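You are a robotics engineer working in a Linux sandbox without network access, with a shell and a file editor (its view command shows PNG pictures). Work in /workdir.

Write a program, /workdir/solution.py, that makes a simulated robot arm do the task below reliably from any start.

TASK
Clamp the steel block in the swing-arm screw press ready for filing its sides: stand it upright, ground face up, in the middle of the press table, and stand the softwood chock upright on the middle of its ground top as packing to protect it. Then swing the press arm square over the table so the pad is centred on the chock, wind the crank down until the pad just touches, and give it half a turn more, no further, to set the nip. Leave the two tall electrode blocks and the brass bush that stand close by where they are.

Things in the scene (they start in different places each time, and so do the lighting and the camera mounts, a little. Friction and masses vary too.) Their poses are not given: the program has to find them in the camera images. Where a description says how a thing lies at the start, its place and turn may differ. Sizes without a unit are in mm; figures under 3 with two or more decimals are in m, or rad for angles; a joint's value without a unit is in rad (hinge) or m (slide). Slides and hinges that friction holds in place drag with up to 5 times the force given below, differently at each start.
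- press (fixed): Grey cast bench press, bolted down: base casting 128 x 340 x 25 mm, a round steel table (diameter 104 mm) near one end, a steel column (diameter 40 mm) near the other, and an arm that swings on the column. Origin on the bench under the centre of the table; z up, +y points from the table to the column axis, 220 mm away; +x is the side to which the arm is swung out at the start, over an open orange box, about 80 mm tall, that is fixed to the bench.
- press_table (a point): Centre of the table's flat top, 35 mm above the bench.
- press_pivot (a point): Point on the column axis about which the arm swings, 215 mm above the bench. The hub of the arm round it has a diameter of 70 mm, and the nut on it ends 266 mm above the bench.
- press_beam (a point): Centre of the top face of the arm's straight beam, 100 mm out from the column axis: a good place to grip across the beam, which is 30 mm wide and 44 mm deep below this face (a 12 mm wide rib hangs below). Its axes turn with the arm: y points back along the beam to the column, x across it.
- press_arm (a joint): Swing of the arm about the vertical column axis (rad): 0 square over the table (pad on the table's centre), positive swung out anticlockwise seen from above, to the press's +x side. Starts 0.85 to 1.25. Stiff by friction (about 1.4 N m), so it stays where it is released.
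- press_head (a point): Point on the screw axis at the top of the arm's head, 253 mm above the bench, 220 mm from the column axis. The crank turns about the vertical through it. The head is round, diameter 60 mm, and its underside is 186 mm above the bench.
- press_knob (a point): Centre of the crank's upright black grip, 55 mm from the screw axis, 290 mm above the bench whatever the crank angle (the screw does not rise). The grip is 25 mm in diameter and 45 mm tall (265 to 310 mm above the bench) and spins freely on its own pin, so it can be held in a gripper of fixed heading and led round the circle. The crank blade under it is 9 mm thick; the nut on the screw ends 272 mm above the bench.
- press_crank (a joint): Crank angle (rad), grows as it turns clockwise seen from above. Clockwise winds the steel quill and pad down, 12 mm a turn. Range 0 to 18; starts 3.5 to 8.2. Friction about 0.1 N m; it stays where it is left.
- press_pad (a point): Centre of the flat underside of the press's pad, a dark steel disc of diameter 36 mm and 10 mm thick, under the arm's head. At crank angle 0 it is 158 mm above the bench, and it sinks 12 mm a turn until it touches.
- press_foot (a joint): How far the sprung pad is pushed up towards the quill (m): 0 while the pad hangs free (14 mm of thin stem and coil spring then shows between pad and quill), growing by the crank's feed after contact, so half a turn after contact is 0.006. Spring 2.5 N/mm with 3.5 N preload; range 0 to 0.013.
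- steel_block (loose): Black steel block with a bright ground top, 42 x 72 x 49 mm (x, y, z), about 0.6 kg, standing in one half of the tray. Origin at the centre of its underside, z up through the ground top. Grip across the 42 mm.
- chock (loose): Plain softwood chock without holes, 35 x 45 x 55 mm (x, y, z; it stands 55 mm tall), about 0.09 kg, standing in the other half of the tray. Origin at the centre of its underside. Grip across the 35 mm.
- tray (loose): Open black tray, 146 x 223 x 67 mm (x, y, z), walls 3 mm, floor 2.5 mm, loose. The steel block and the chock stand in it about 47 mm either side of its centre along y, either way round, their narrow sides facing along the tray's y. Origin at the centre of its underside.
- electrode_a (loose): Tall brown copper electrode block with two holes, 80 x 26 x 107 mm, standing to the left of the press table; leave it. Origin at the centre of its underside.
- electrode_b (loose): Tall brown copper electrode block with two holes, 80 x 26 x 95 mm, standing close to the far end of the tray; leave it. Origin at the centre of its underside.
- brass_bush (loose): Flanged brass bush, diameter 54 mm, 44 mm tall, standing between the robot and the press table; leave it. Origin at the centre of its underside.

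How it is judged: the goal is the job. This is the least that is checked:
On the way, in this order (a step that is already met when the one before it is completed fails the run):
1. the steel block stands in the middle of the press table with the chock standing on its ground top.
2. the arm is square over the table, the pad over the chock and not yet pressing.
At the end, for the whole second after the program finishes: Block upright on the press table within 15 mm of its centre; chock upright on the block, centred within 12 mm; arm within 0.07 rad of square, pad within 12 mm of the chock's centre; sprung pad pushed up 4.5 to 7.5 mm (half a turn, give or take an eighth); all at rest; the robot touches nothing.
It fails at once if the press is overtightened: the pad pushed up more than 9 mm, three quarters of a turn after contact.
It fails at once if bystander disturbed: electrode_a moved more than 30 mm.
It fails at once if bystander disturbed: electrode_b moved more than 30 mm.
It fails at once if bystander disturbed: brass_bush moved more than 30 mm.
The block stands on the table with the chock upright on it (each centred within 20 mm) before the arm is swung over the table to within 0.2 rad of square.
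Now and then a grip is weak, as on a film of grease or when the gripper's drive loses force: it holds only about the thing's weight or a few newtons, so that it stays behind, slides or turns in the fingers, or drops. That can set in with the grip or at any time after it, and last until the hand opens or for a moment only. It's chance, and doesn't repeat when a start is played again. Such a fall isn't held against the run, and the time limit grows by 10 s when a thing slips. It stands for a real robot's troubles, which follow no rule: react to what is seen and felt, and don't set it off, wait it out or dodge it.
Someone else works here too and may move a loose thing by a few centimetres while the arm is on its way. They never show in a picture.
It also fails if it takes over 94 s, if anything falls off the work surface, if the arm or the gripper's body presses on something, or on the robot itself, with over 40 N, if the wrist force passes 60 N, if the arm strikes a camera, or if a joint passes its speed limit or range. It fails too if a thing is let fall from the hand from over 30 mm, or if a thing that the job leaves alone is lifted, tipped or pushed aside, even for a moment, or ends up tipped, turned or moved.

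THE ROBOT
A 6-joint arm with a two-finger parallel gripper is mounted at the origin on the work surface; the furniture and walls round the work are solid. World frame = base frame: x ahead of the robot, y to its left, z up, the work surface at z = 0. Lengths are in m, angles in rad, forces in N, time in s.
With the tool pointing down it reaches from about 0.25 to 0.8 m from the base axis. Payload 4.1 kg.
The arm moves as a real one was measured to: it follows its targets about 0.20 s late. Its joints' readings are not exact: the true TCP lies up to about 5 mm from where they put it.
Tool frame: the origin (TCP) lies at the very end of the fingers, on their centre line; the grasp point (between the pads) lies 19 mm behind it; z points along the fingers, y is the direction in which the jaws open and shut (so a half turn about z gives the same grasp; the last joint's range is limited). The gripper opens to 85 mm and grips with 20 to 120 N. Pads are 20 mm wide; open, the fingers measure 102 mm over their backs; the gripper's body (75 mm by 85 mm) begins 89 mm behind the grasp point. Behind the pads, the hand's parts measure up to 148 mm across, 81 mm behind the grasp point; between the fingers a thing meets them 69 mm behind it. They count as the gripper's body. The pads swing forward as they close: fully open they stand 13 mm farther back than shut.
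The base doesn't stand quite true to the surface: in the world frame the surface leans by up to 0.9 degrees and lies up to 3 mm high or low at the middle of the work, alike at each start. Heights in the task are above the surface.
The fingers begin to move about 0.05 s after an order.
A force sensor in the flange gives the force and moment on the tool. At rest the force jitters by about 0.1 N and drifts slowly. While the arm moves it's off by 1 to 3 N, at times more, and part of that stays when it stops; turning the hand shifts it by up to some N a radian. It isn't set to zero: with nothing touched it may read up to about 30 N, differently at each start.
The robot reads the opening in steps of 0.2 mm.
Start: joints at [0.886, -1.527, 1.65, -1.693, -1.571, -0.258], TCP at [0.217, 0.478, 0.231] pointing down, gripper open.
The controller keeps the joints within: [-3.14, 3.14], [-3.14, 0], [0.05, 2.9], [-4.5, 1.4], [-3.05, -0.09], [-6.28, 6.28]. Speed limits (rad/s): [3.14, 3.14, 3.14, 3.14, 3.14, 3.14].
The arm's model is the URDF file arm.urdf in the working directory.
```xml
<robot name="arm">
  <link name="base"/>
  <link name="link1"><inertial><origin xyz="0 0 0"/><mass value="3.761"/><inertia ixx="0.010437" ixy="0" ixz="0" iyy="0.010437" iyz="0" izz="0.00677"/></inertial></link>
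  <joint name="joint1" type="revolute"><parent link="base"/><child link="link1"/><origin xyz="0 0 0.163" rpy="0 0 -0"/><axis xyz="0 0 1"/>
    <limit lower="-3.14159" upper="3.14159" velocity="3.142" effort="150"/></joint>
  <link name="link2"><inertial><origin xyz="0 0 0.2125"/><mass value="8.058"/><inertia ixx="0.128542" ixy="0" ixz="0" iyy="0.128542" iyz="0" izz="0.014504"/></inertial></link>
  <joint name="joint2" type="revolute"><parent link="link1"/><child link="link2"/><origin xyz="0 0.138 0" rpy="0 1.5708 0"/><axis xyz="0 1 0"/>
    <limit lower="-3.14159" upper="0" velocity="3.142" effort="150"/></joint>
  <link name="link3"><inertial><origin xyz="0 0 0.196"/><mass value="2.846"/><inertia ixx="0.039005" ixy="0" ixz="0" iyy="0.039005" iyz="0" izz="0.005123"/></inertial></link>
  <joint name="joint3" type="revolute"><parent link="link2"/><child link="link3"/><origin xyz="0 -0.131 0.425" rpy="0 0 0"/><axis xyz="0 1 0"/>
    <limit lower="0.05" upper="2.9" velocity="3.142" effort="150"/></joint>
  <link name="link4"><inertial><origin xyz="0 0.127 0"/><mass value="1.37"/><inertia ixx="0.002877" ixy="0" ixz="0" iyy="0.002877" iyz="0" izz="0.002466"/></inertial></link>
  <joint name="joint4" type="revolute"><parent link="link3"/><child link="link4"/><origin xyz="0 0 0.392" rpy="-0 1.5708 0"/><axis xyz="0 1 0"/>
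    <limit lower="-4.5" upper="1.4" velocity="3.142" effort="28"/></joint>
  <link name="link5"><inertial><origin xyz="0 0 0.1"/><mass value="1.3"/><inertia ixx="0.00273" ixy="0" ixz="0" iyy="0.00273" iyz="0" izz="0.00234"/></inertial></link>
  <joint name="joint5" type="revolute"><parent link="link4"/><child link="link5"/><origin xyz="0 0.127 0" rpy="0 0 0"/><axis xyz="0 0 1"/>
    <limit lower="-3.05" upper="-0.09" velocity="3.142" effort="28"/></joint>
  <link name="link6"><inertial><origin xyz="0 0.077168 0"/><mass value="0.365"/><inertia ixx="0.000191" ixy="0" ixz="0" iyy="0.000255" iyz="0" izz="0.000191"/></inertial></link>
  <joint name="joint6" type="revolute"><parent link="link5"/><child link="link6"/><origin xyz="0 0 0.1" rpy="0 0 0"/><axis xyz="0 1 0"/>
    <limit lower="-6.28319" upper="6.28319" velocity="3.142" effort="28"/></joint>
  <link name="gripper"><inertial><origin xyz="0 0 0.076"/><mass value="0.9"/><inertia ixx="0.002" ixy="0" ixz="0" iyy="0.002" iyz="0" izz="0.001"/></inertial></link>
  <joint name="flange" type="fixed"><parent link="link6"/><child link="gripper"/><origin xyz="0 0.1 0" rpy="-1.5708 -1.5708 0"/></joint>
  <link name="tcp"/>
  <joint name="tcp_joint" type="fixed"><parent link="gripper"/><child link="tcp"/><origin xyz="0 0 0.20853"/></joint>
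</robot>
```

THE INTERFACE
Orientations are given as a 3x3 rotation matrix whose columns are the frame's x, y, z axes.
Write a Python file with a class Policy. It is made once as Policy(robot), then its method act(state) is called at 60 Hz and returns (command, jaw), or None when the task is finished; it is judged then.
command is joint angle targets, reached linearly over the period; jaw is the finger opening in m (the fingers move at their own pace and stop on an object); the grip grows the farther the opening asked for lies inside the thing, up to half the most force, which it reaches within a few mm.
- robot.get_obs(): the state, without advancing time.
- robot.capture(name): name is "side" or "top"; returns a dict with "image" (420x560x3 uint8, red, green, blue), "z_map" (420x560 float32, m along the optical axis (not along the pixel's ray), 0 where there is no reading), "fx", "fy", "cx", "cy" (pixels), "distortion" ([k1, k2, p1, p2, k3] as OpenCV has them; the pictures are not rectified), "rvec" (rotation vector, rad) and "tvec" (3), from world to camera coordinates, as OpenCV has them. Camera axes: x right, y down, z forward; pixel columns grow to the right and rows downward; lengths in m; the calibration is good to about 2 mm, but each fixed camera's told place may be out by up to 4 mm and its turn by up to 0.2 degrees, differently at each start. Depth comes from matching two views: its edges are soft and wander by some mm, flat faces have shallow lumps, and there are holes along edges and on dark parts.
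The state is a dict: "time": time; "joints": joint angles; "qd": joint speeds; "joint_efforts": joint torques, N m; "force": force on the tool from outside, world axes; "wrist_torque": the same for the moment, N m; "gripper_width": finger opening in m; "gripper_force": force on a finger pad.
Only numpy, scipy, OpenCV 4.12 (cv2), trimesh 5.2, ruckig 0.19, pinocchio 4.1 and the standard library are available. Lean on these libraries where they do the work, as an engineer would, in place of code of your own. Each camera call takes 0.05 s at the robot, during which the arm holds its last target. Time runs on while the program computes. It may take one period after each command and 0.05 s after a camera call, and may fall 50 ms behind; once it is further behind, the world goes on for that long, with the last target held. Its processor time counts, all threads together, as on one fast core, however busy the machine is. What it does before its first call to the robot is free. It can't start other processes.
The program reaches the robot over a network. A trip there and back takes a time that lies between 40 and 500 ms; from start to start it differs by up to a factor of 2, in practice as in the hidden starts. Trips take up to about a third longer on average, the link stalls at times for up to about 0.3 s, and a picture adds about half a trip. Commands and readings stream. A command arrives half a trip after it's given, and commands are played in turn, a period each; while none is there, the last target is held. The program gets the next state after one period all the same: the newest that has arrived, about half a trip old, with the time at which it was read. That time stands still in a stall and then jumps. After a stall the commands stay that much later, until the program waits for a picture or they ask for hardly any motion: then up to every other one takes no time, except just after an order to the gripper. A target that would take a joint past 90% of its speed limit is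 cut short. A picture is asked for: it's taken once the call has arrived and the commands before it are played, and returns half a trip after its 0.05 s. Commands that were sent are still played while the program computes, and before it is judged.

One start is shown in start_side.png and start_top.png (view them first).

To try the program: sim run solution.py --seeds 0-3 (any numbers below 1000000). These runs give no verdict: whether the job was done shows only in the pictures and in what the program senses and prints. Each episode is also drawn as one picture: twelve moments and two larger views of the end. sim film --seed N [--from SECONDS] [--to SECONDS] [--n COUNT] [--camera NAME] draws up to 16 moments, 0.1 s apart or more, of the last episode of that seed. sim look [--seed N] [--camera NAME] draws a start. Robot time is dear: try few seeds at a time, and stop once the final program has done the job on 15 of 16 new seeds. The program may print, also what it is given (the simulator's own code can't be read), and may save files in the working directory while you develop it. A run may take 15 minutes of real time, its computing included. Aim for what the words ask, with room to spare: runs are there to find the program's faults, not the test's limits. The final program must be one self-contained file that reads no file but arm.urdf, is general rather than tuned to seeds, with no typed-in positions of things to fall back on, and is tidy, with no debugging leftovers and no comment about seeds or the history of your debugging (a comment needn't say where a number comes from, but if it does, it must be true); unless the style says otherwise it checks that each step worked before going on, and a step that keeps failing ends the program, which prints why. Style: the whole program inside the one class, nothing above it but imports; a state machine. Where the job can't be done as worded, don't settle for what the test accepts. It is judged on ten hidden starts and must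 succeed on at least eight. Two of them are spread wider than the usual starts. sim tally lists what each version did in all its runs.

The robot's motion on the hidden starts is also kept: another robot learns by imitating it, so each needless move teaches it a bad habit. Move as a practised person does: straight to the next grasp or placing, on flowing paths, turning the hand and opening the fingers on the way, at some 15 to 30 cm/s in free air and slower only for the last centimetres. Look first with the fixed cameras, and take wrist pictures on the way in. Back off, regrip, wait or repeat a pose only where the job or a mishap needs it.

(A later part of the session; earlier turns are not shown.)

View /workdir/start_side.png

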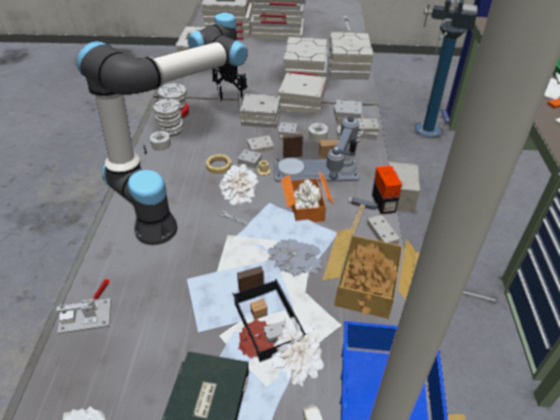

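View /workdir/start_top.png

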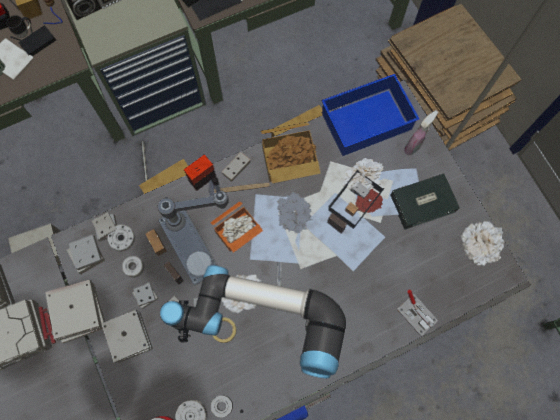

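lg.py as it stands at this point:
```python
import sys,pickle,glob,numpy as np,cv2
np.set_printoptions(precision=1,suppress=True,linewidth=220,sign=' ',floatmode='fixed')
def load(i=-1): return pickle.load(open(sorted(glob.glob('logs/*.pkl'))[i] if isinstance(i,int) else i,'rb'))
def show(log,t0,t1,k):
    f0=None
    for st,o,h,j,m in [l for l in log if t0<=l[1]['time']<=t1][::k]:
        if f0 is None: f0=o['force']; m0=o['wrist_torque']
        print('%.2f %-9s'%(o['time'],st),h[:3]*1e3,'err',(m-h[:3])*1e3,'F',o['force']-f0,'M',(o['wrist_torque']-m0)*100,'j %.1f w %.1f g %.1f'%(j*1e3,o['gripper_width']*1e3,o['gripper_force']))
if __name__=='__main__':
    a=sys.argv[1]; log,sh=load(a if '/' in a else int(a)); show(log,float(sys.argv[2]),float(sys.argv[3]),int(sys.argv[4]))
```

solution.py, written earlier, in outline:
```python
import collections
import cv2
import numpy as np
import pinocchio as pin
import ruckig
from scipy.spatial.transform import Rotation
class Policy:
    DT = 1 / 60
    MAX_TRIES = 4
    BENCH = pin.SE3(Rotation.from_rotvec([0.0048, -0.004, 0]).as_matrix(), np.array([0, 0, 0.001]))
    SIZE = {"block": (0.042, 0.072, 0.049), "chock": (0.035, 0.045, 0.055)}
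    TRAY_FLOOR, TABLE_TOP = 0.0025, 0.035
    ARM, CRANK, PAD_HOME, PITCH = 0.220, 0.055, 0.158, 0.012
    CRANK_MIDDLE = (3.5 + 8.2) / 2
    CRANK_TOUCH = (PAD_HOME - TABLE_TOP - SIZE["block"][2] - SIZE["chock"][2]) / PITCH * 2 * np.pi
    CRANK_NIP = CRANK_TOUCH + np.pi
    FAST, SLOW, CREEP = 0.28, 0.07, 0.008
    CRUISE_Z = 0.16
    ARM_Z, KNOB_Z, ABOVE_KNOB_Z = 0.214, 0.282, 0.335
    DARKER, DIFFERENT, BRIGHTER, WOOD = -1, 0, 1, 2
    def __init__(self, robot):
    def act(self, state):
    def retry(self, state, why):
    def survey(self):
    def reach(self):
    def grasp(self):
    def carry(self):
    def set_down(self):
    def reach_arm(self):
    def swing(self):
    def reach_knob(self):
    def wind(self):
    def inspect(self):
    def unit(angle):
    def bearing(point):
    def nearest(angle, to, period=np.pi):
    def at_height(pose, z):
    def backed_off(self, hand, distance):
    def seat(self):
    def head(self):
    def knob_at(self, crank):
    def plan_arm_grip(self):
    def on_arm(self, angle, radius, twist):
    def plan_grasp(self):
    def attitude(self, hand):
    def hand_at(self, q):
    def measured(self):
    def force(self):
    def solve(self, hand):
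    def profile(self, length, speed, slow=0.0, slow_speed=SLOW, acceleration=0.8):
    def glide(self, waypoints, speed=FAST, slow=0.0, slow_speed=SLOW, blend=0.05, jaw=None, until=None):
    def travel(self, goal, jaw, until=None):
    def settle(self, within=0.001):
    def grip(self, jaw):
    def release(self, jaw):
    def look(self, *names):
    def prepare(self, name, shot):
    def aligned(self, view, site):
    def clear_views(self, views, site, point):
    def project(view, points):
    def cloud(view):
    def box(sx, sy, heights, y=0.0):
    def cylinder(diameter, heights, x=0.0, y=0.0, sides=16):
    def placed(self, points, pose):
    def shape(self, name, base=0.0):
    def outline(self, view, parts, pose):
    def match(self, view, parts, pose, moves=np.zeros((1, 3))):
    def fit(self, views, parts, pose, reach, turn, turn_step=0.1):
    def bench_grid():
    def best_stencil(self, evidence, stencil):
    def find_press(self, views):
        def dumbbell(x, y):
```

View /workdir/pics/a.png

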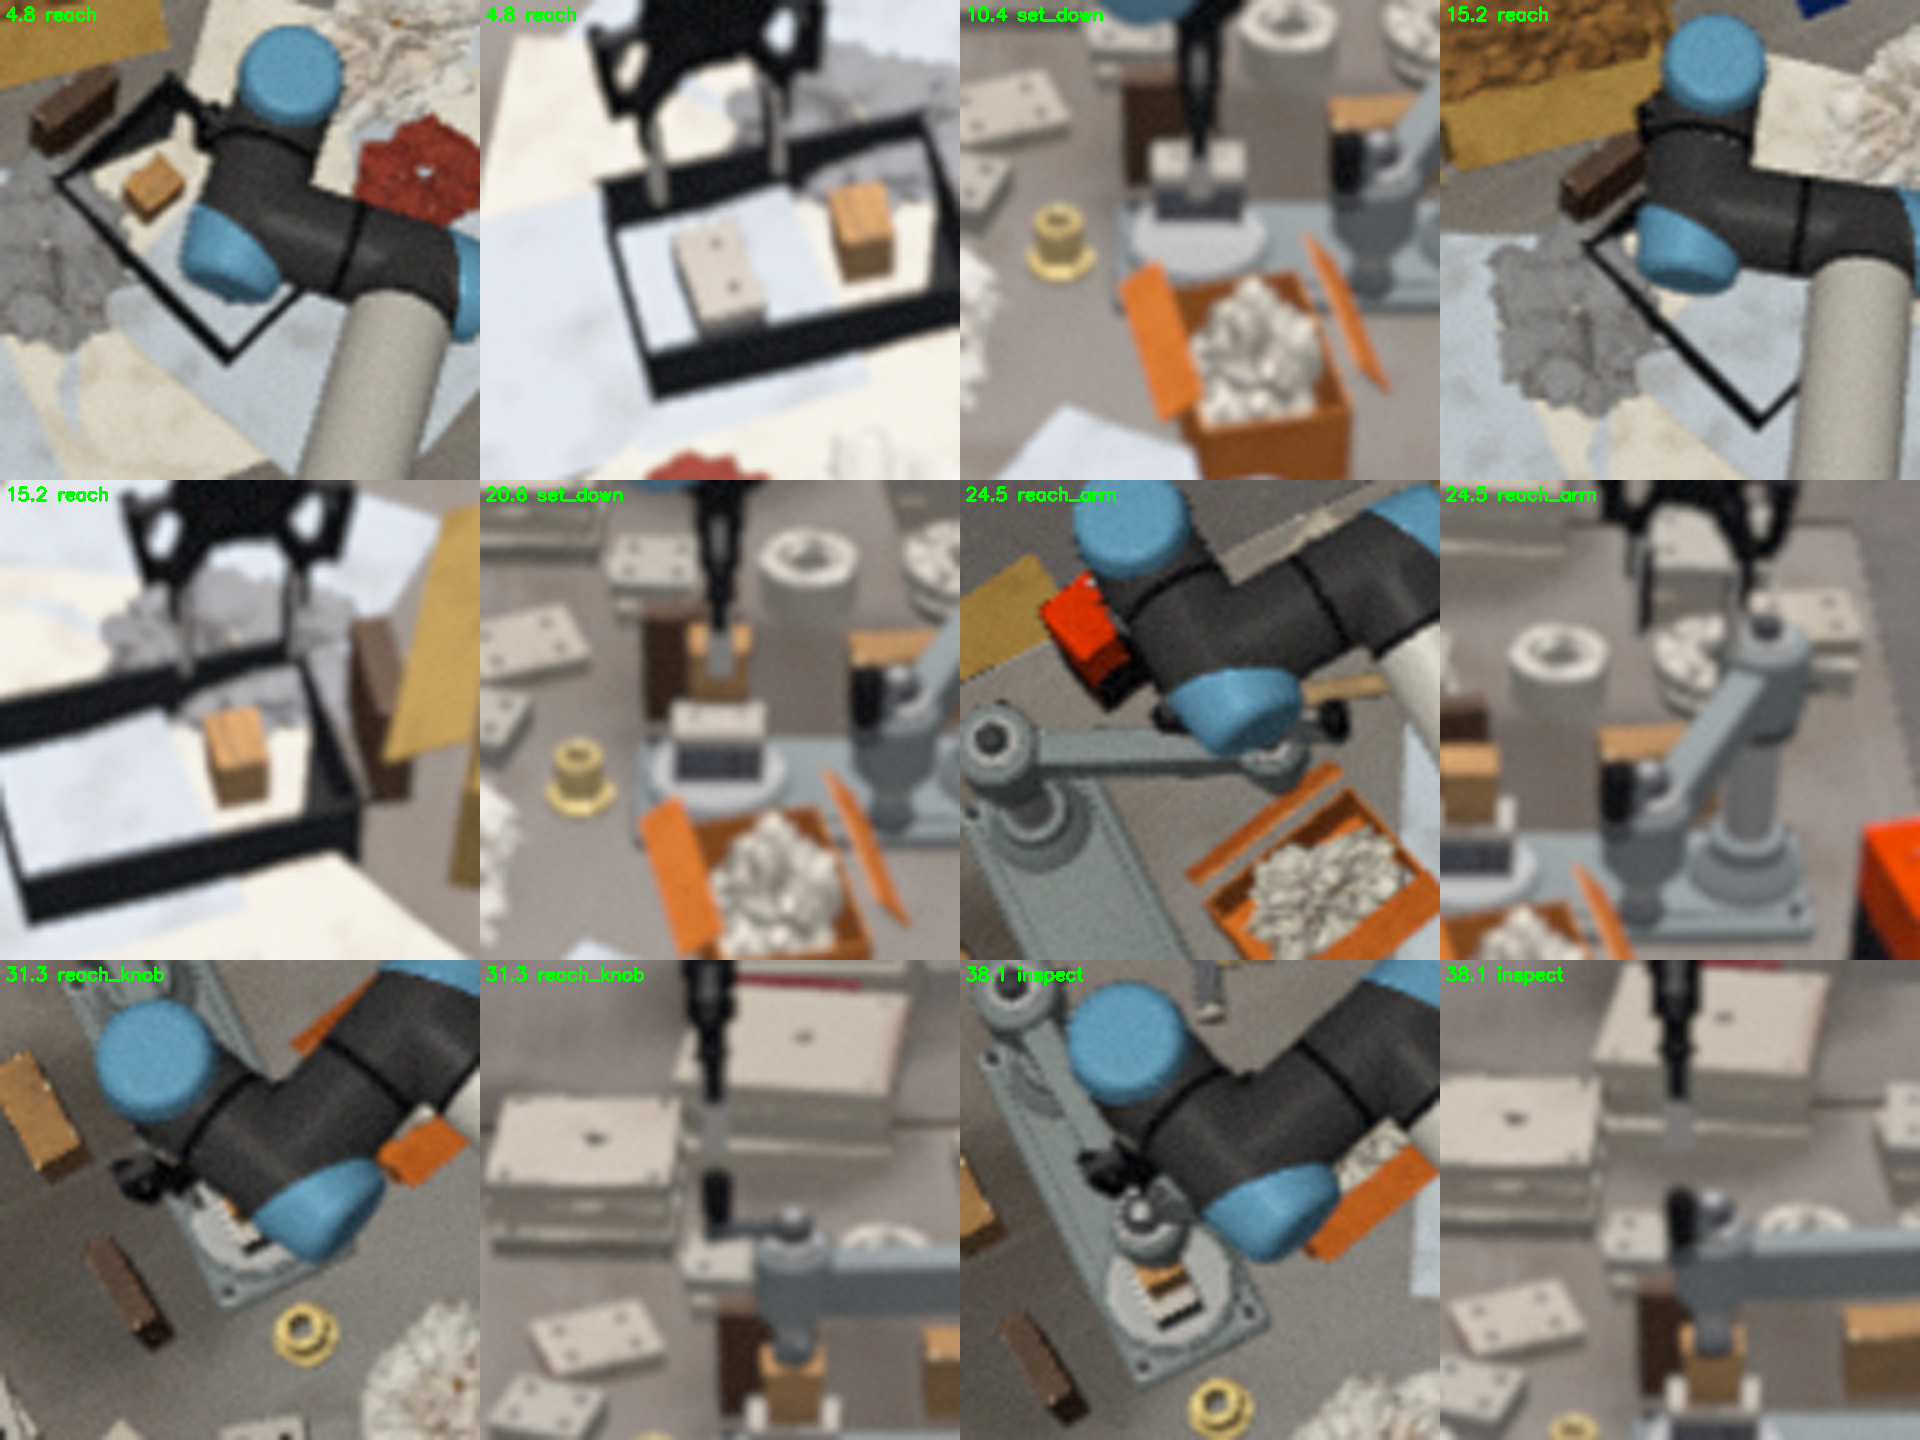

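```bash
cd /workdir; cat > sid.py <<'E'
from lg import *
from scipy.optimize import least_squares
from scipy.signal import lfilter
np.set_printoptions(precision=4)
log,sh=load(-1)
i=0
while i<len(log):
    j=i
    while j<len(log) and log[j][0]==log[i][0]: j+=1
    L=log[i:j]; i=j
    if L[0][0] not in('reach','carry','reach_arm','reach_knob'): continue
    t=np.array([l[1]['time'] for l in L]); H=np.array([l[2][:3] for l in L]); M=np.array([l[4] for l in L]); k=np.arange(len(L))/60+np.median(t-np.arange(len(L))/60)
    def f(p):
        tt=np.arange(k[0]-1,k[-1]+1,.001); Y=np.stack([np.interp(tt-p[0],k,h) for h in H.T],1)-H[0]
        for tau in p[1:]:
            a=np.exp(-.001/tau); Y=lfilter([1-a],[1,-a],Y,axis=0)
        return (np.stack([np.interp(t,tt,y) for y in Y.T],1)+H[0]-M).ravel()
    r=least_squares(f,[.1,.08,.02],bounds=(1e-3,1),x_scale=.01,diff_step=.01); print(L[0][0],r.x,np.sqrt(np.mean(r.fun**2))*1e3)
for st,c in(('swing',None),('wind',None)):
    L=[l for l in log if l[0]==st and l[1]['gripper_force']>20]
    for P in(np.array([l[2][:2] for l in L]),np.array([l[4][:2] for l in L])):
        r=least_squares(lambda p:np.hypot(*(P-p[:2]).T)-p[2],[.7,.33,.17] if st=='swing' else [.5,.33,.05]); print(st,r.x,r.fun[::12]*1e3)
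E
python3 sid.py
```

```text
reach [ 0.1151  0.1066  0.0314] 0.5330310920335642
carry [ 0.0894  0.0856  0.0853] 2.0335499764165834
reach [ 0.1099  0.1001  0.0433] 0.47159071974921596
carry [ 0.1223  0.1044  0.0356] 0.46895124161171264
reach_arm [ 0.1012  0.0841  0.0679] 0.3833044487533195
reach_knob [ 0.1233  0.1202  0.1208] 5.668973670657474
swing [ 0.7293  0.3413  0.1859] [-0.3942 -0.2747  0.0316  0.3099  0.3930  0.2112 -0.0166 -0.2202 -0.4550 -0.4254  0.0088  0.1768  0.1121  0.1239  0.1239  0.1239]
swing [ 0.7186  0.3351  0.1751] [-0.0629 -0.0400 -0.0315 -0.0268  0.0387  0.0656  0.0624  0.0741 -0.0420 -0.0737 -0.0674 -0.0402  0.0245  0.0563  0.0067 -0.0185]
wind [ 0.4966  0.3231  0.0547] [-0.4447 -0.3927 -0.4026 -0.3358  0.2235  0.6869  0.5140  0.1072 -0.3743 -0.6772 -0.5352  0.0366  0.3668  0.4381  0.2447 -0.0889 -0.1494  0.1964  0.1964  0.1964]
wind [ 0.4968  0.3227  0.0549] [-0.4970 -0.5093 -0.4711 -0.0604  0.9437  0.4115  0.4435  0.1978 -0.3877 -0.8547 -0.6843  0.0507  0.5797  0.7917  0.5311  0.1251 -0.3559 -0.3325 -0.1653 -0.1421]
```

```bash
cd /workdir; cat > t7.py <<'E'
from lg import *
from solution import Policy
log,sh=load(-1); p=Policy(None); T=[]
def plane(c,n,O,U,V,w,h,res=.0004):
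    v=p.prepare(n,c); a,b=np.meshgrid(np.arange(-w,w,res),np.arange(h[1],h[0],-res))
    uv=p.project(v,O+a[...,None]*U+b[...,None]*V).reshape(*a.shape,2).astype(np.float32)
    im=cv2.remap(np.ascontiguousarray(c['image'][...,::-1]),uv[...,0],uv[...,1],cv2.INTER_CUBIC)
    for z in np.arange(0,h[1],.02): cv2.line(im,(0,int((h[1]-z)/res)),(25,int((h[1]-z)/res)),(0,255,0),1)
    for x in np.arange(-.08,.081,.02): cv2.line(im,(int((x+w)/res),0),(int((x+w)/res),25),(0,255,0),1)
    return im
S=[s for s in sh if s[2]=='side']
for i,t in((1,0),(3,0),(7,1)):
    _,st,n,c,h=S[i]; u=np.r_[p.unit(h[3]+t*np.pi/2),0]; T.append(plane(c,n,h[:3],u,np.array([0,0,1.]),.1,(-.04,.2)))
_,st,n,c,h=S[3]; T.append(plane(c,n,np.array([.497,.336-.021,.035]),np.array([1.,0,0]),np.array([0,0,1.]),.1,(-.04,.2)))
cv2.imwrite('pics/a.png',np.hstack(T))
E
python3 t7.py
```

View /workdir/pics/a.png

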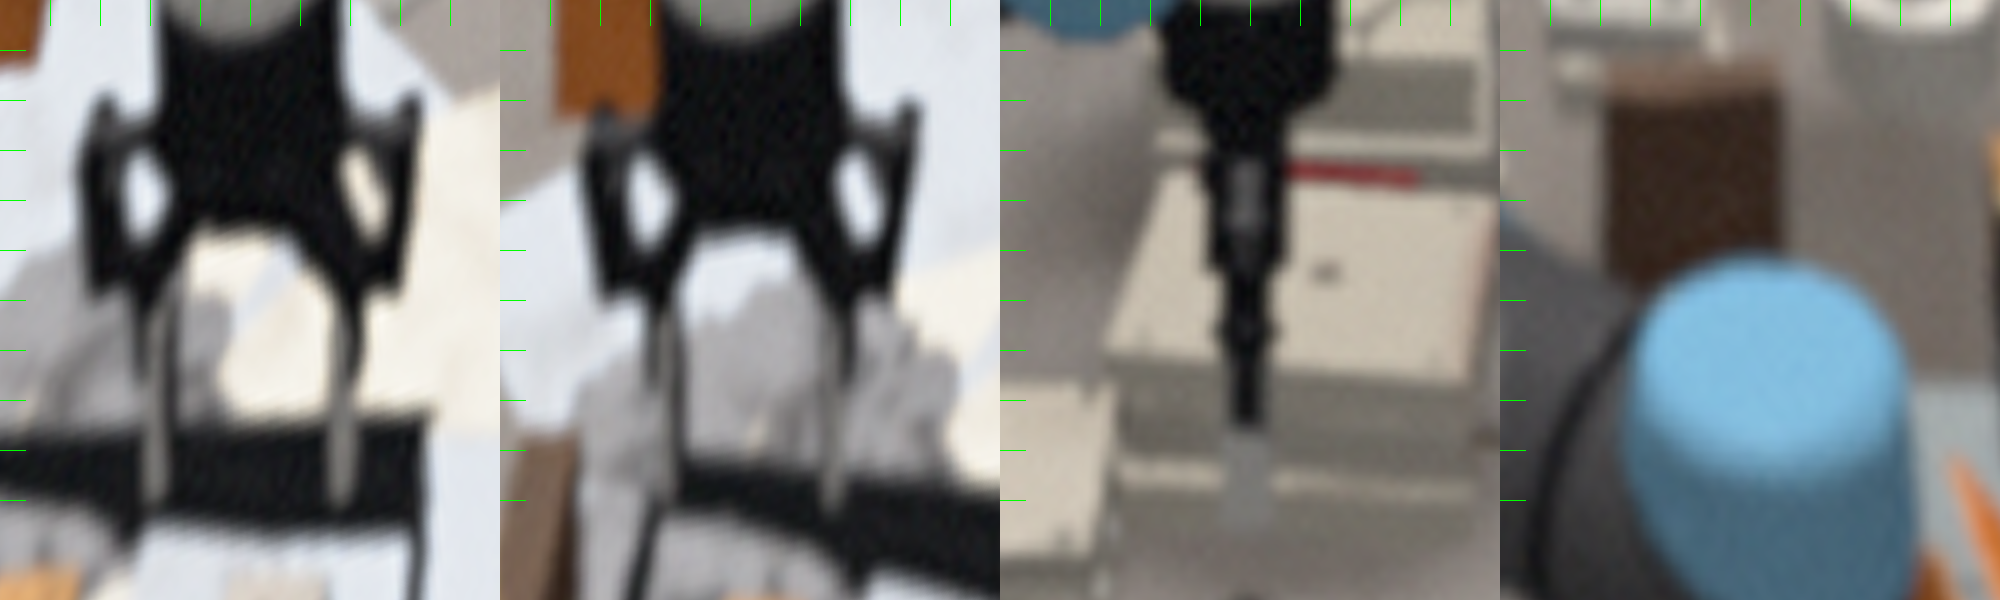

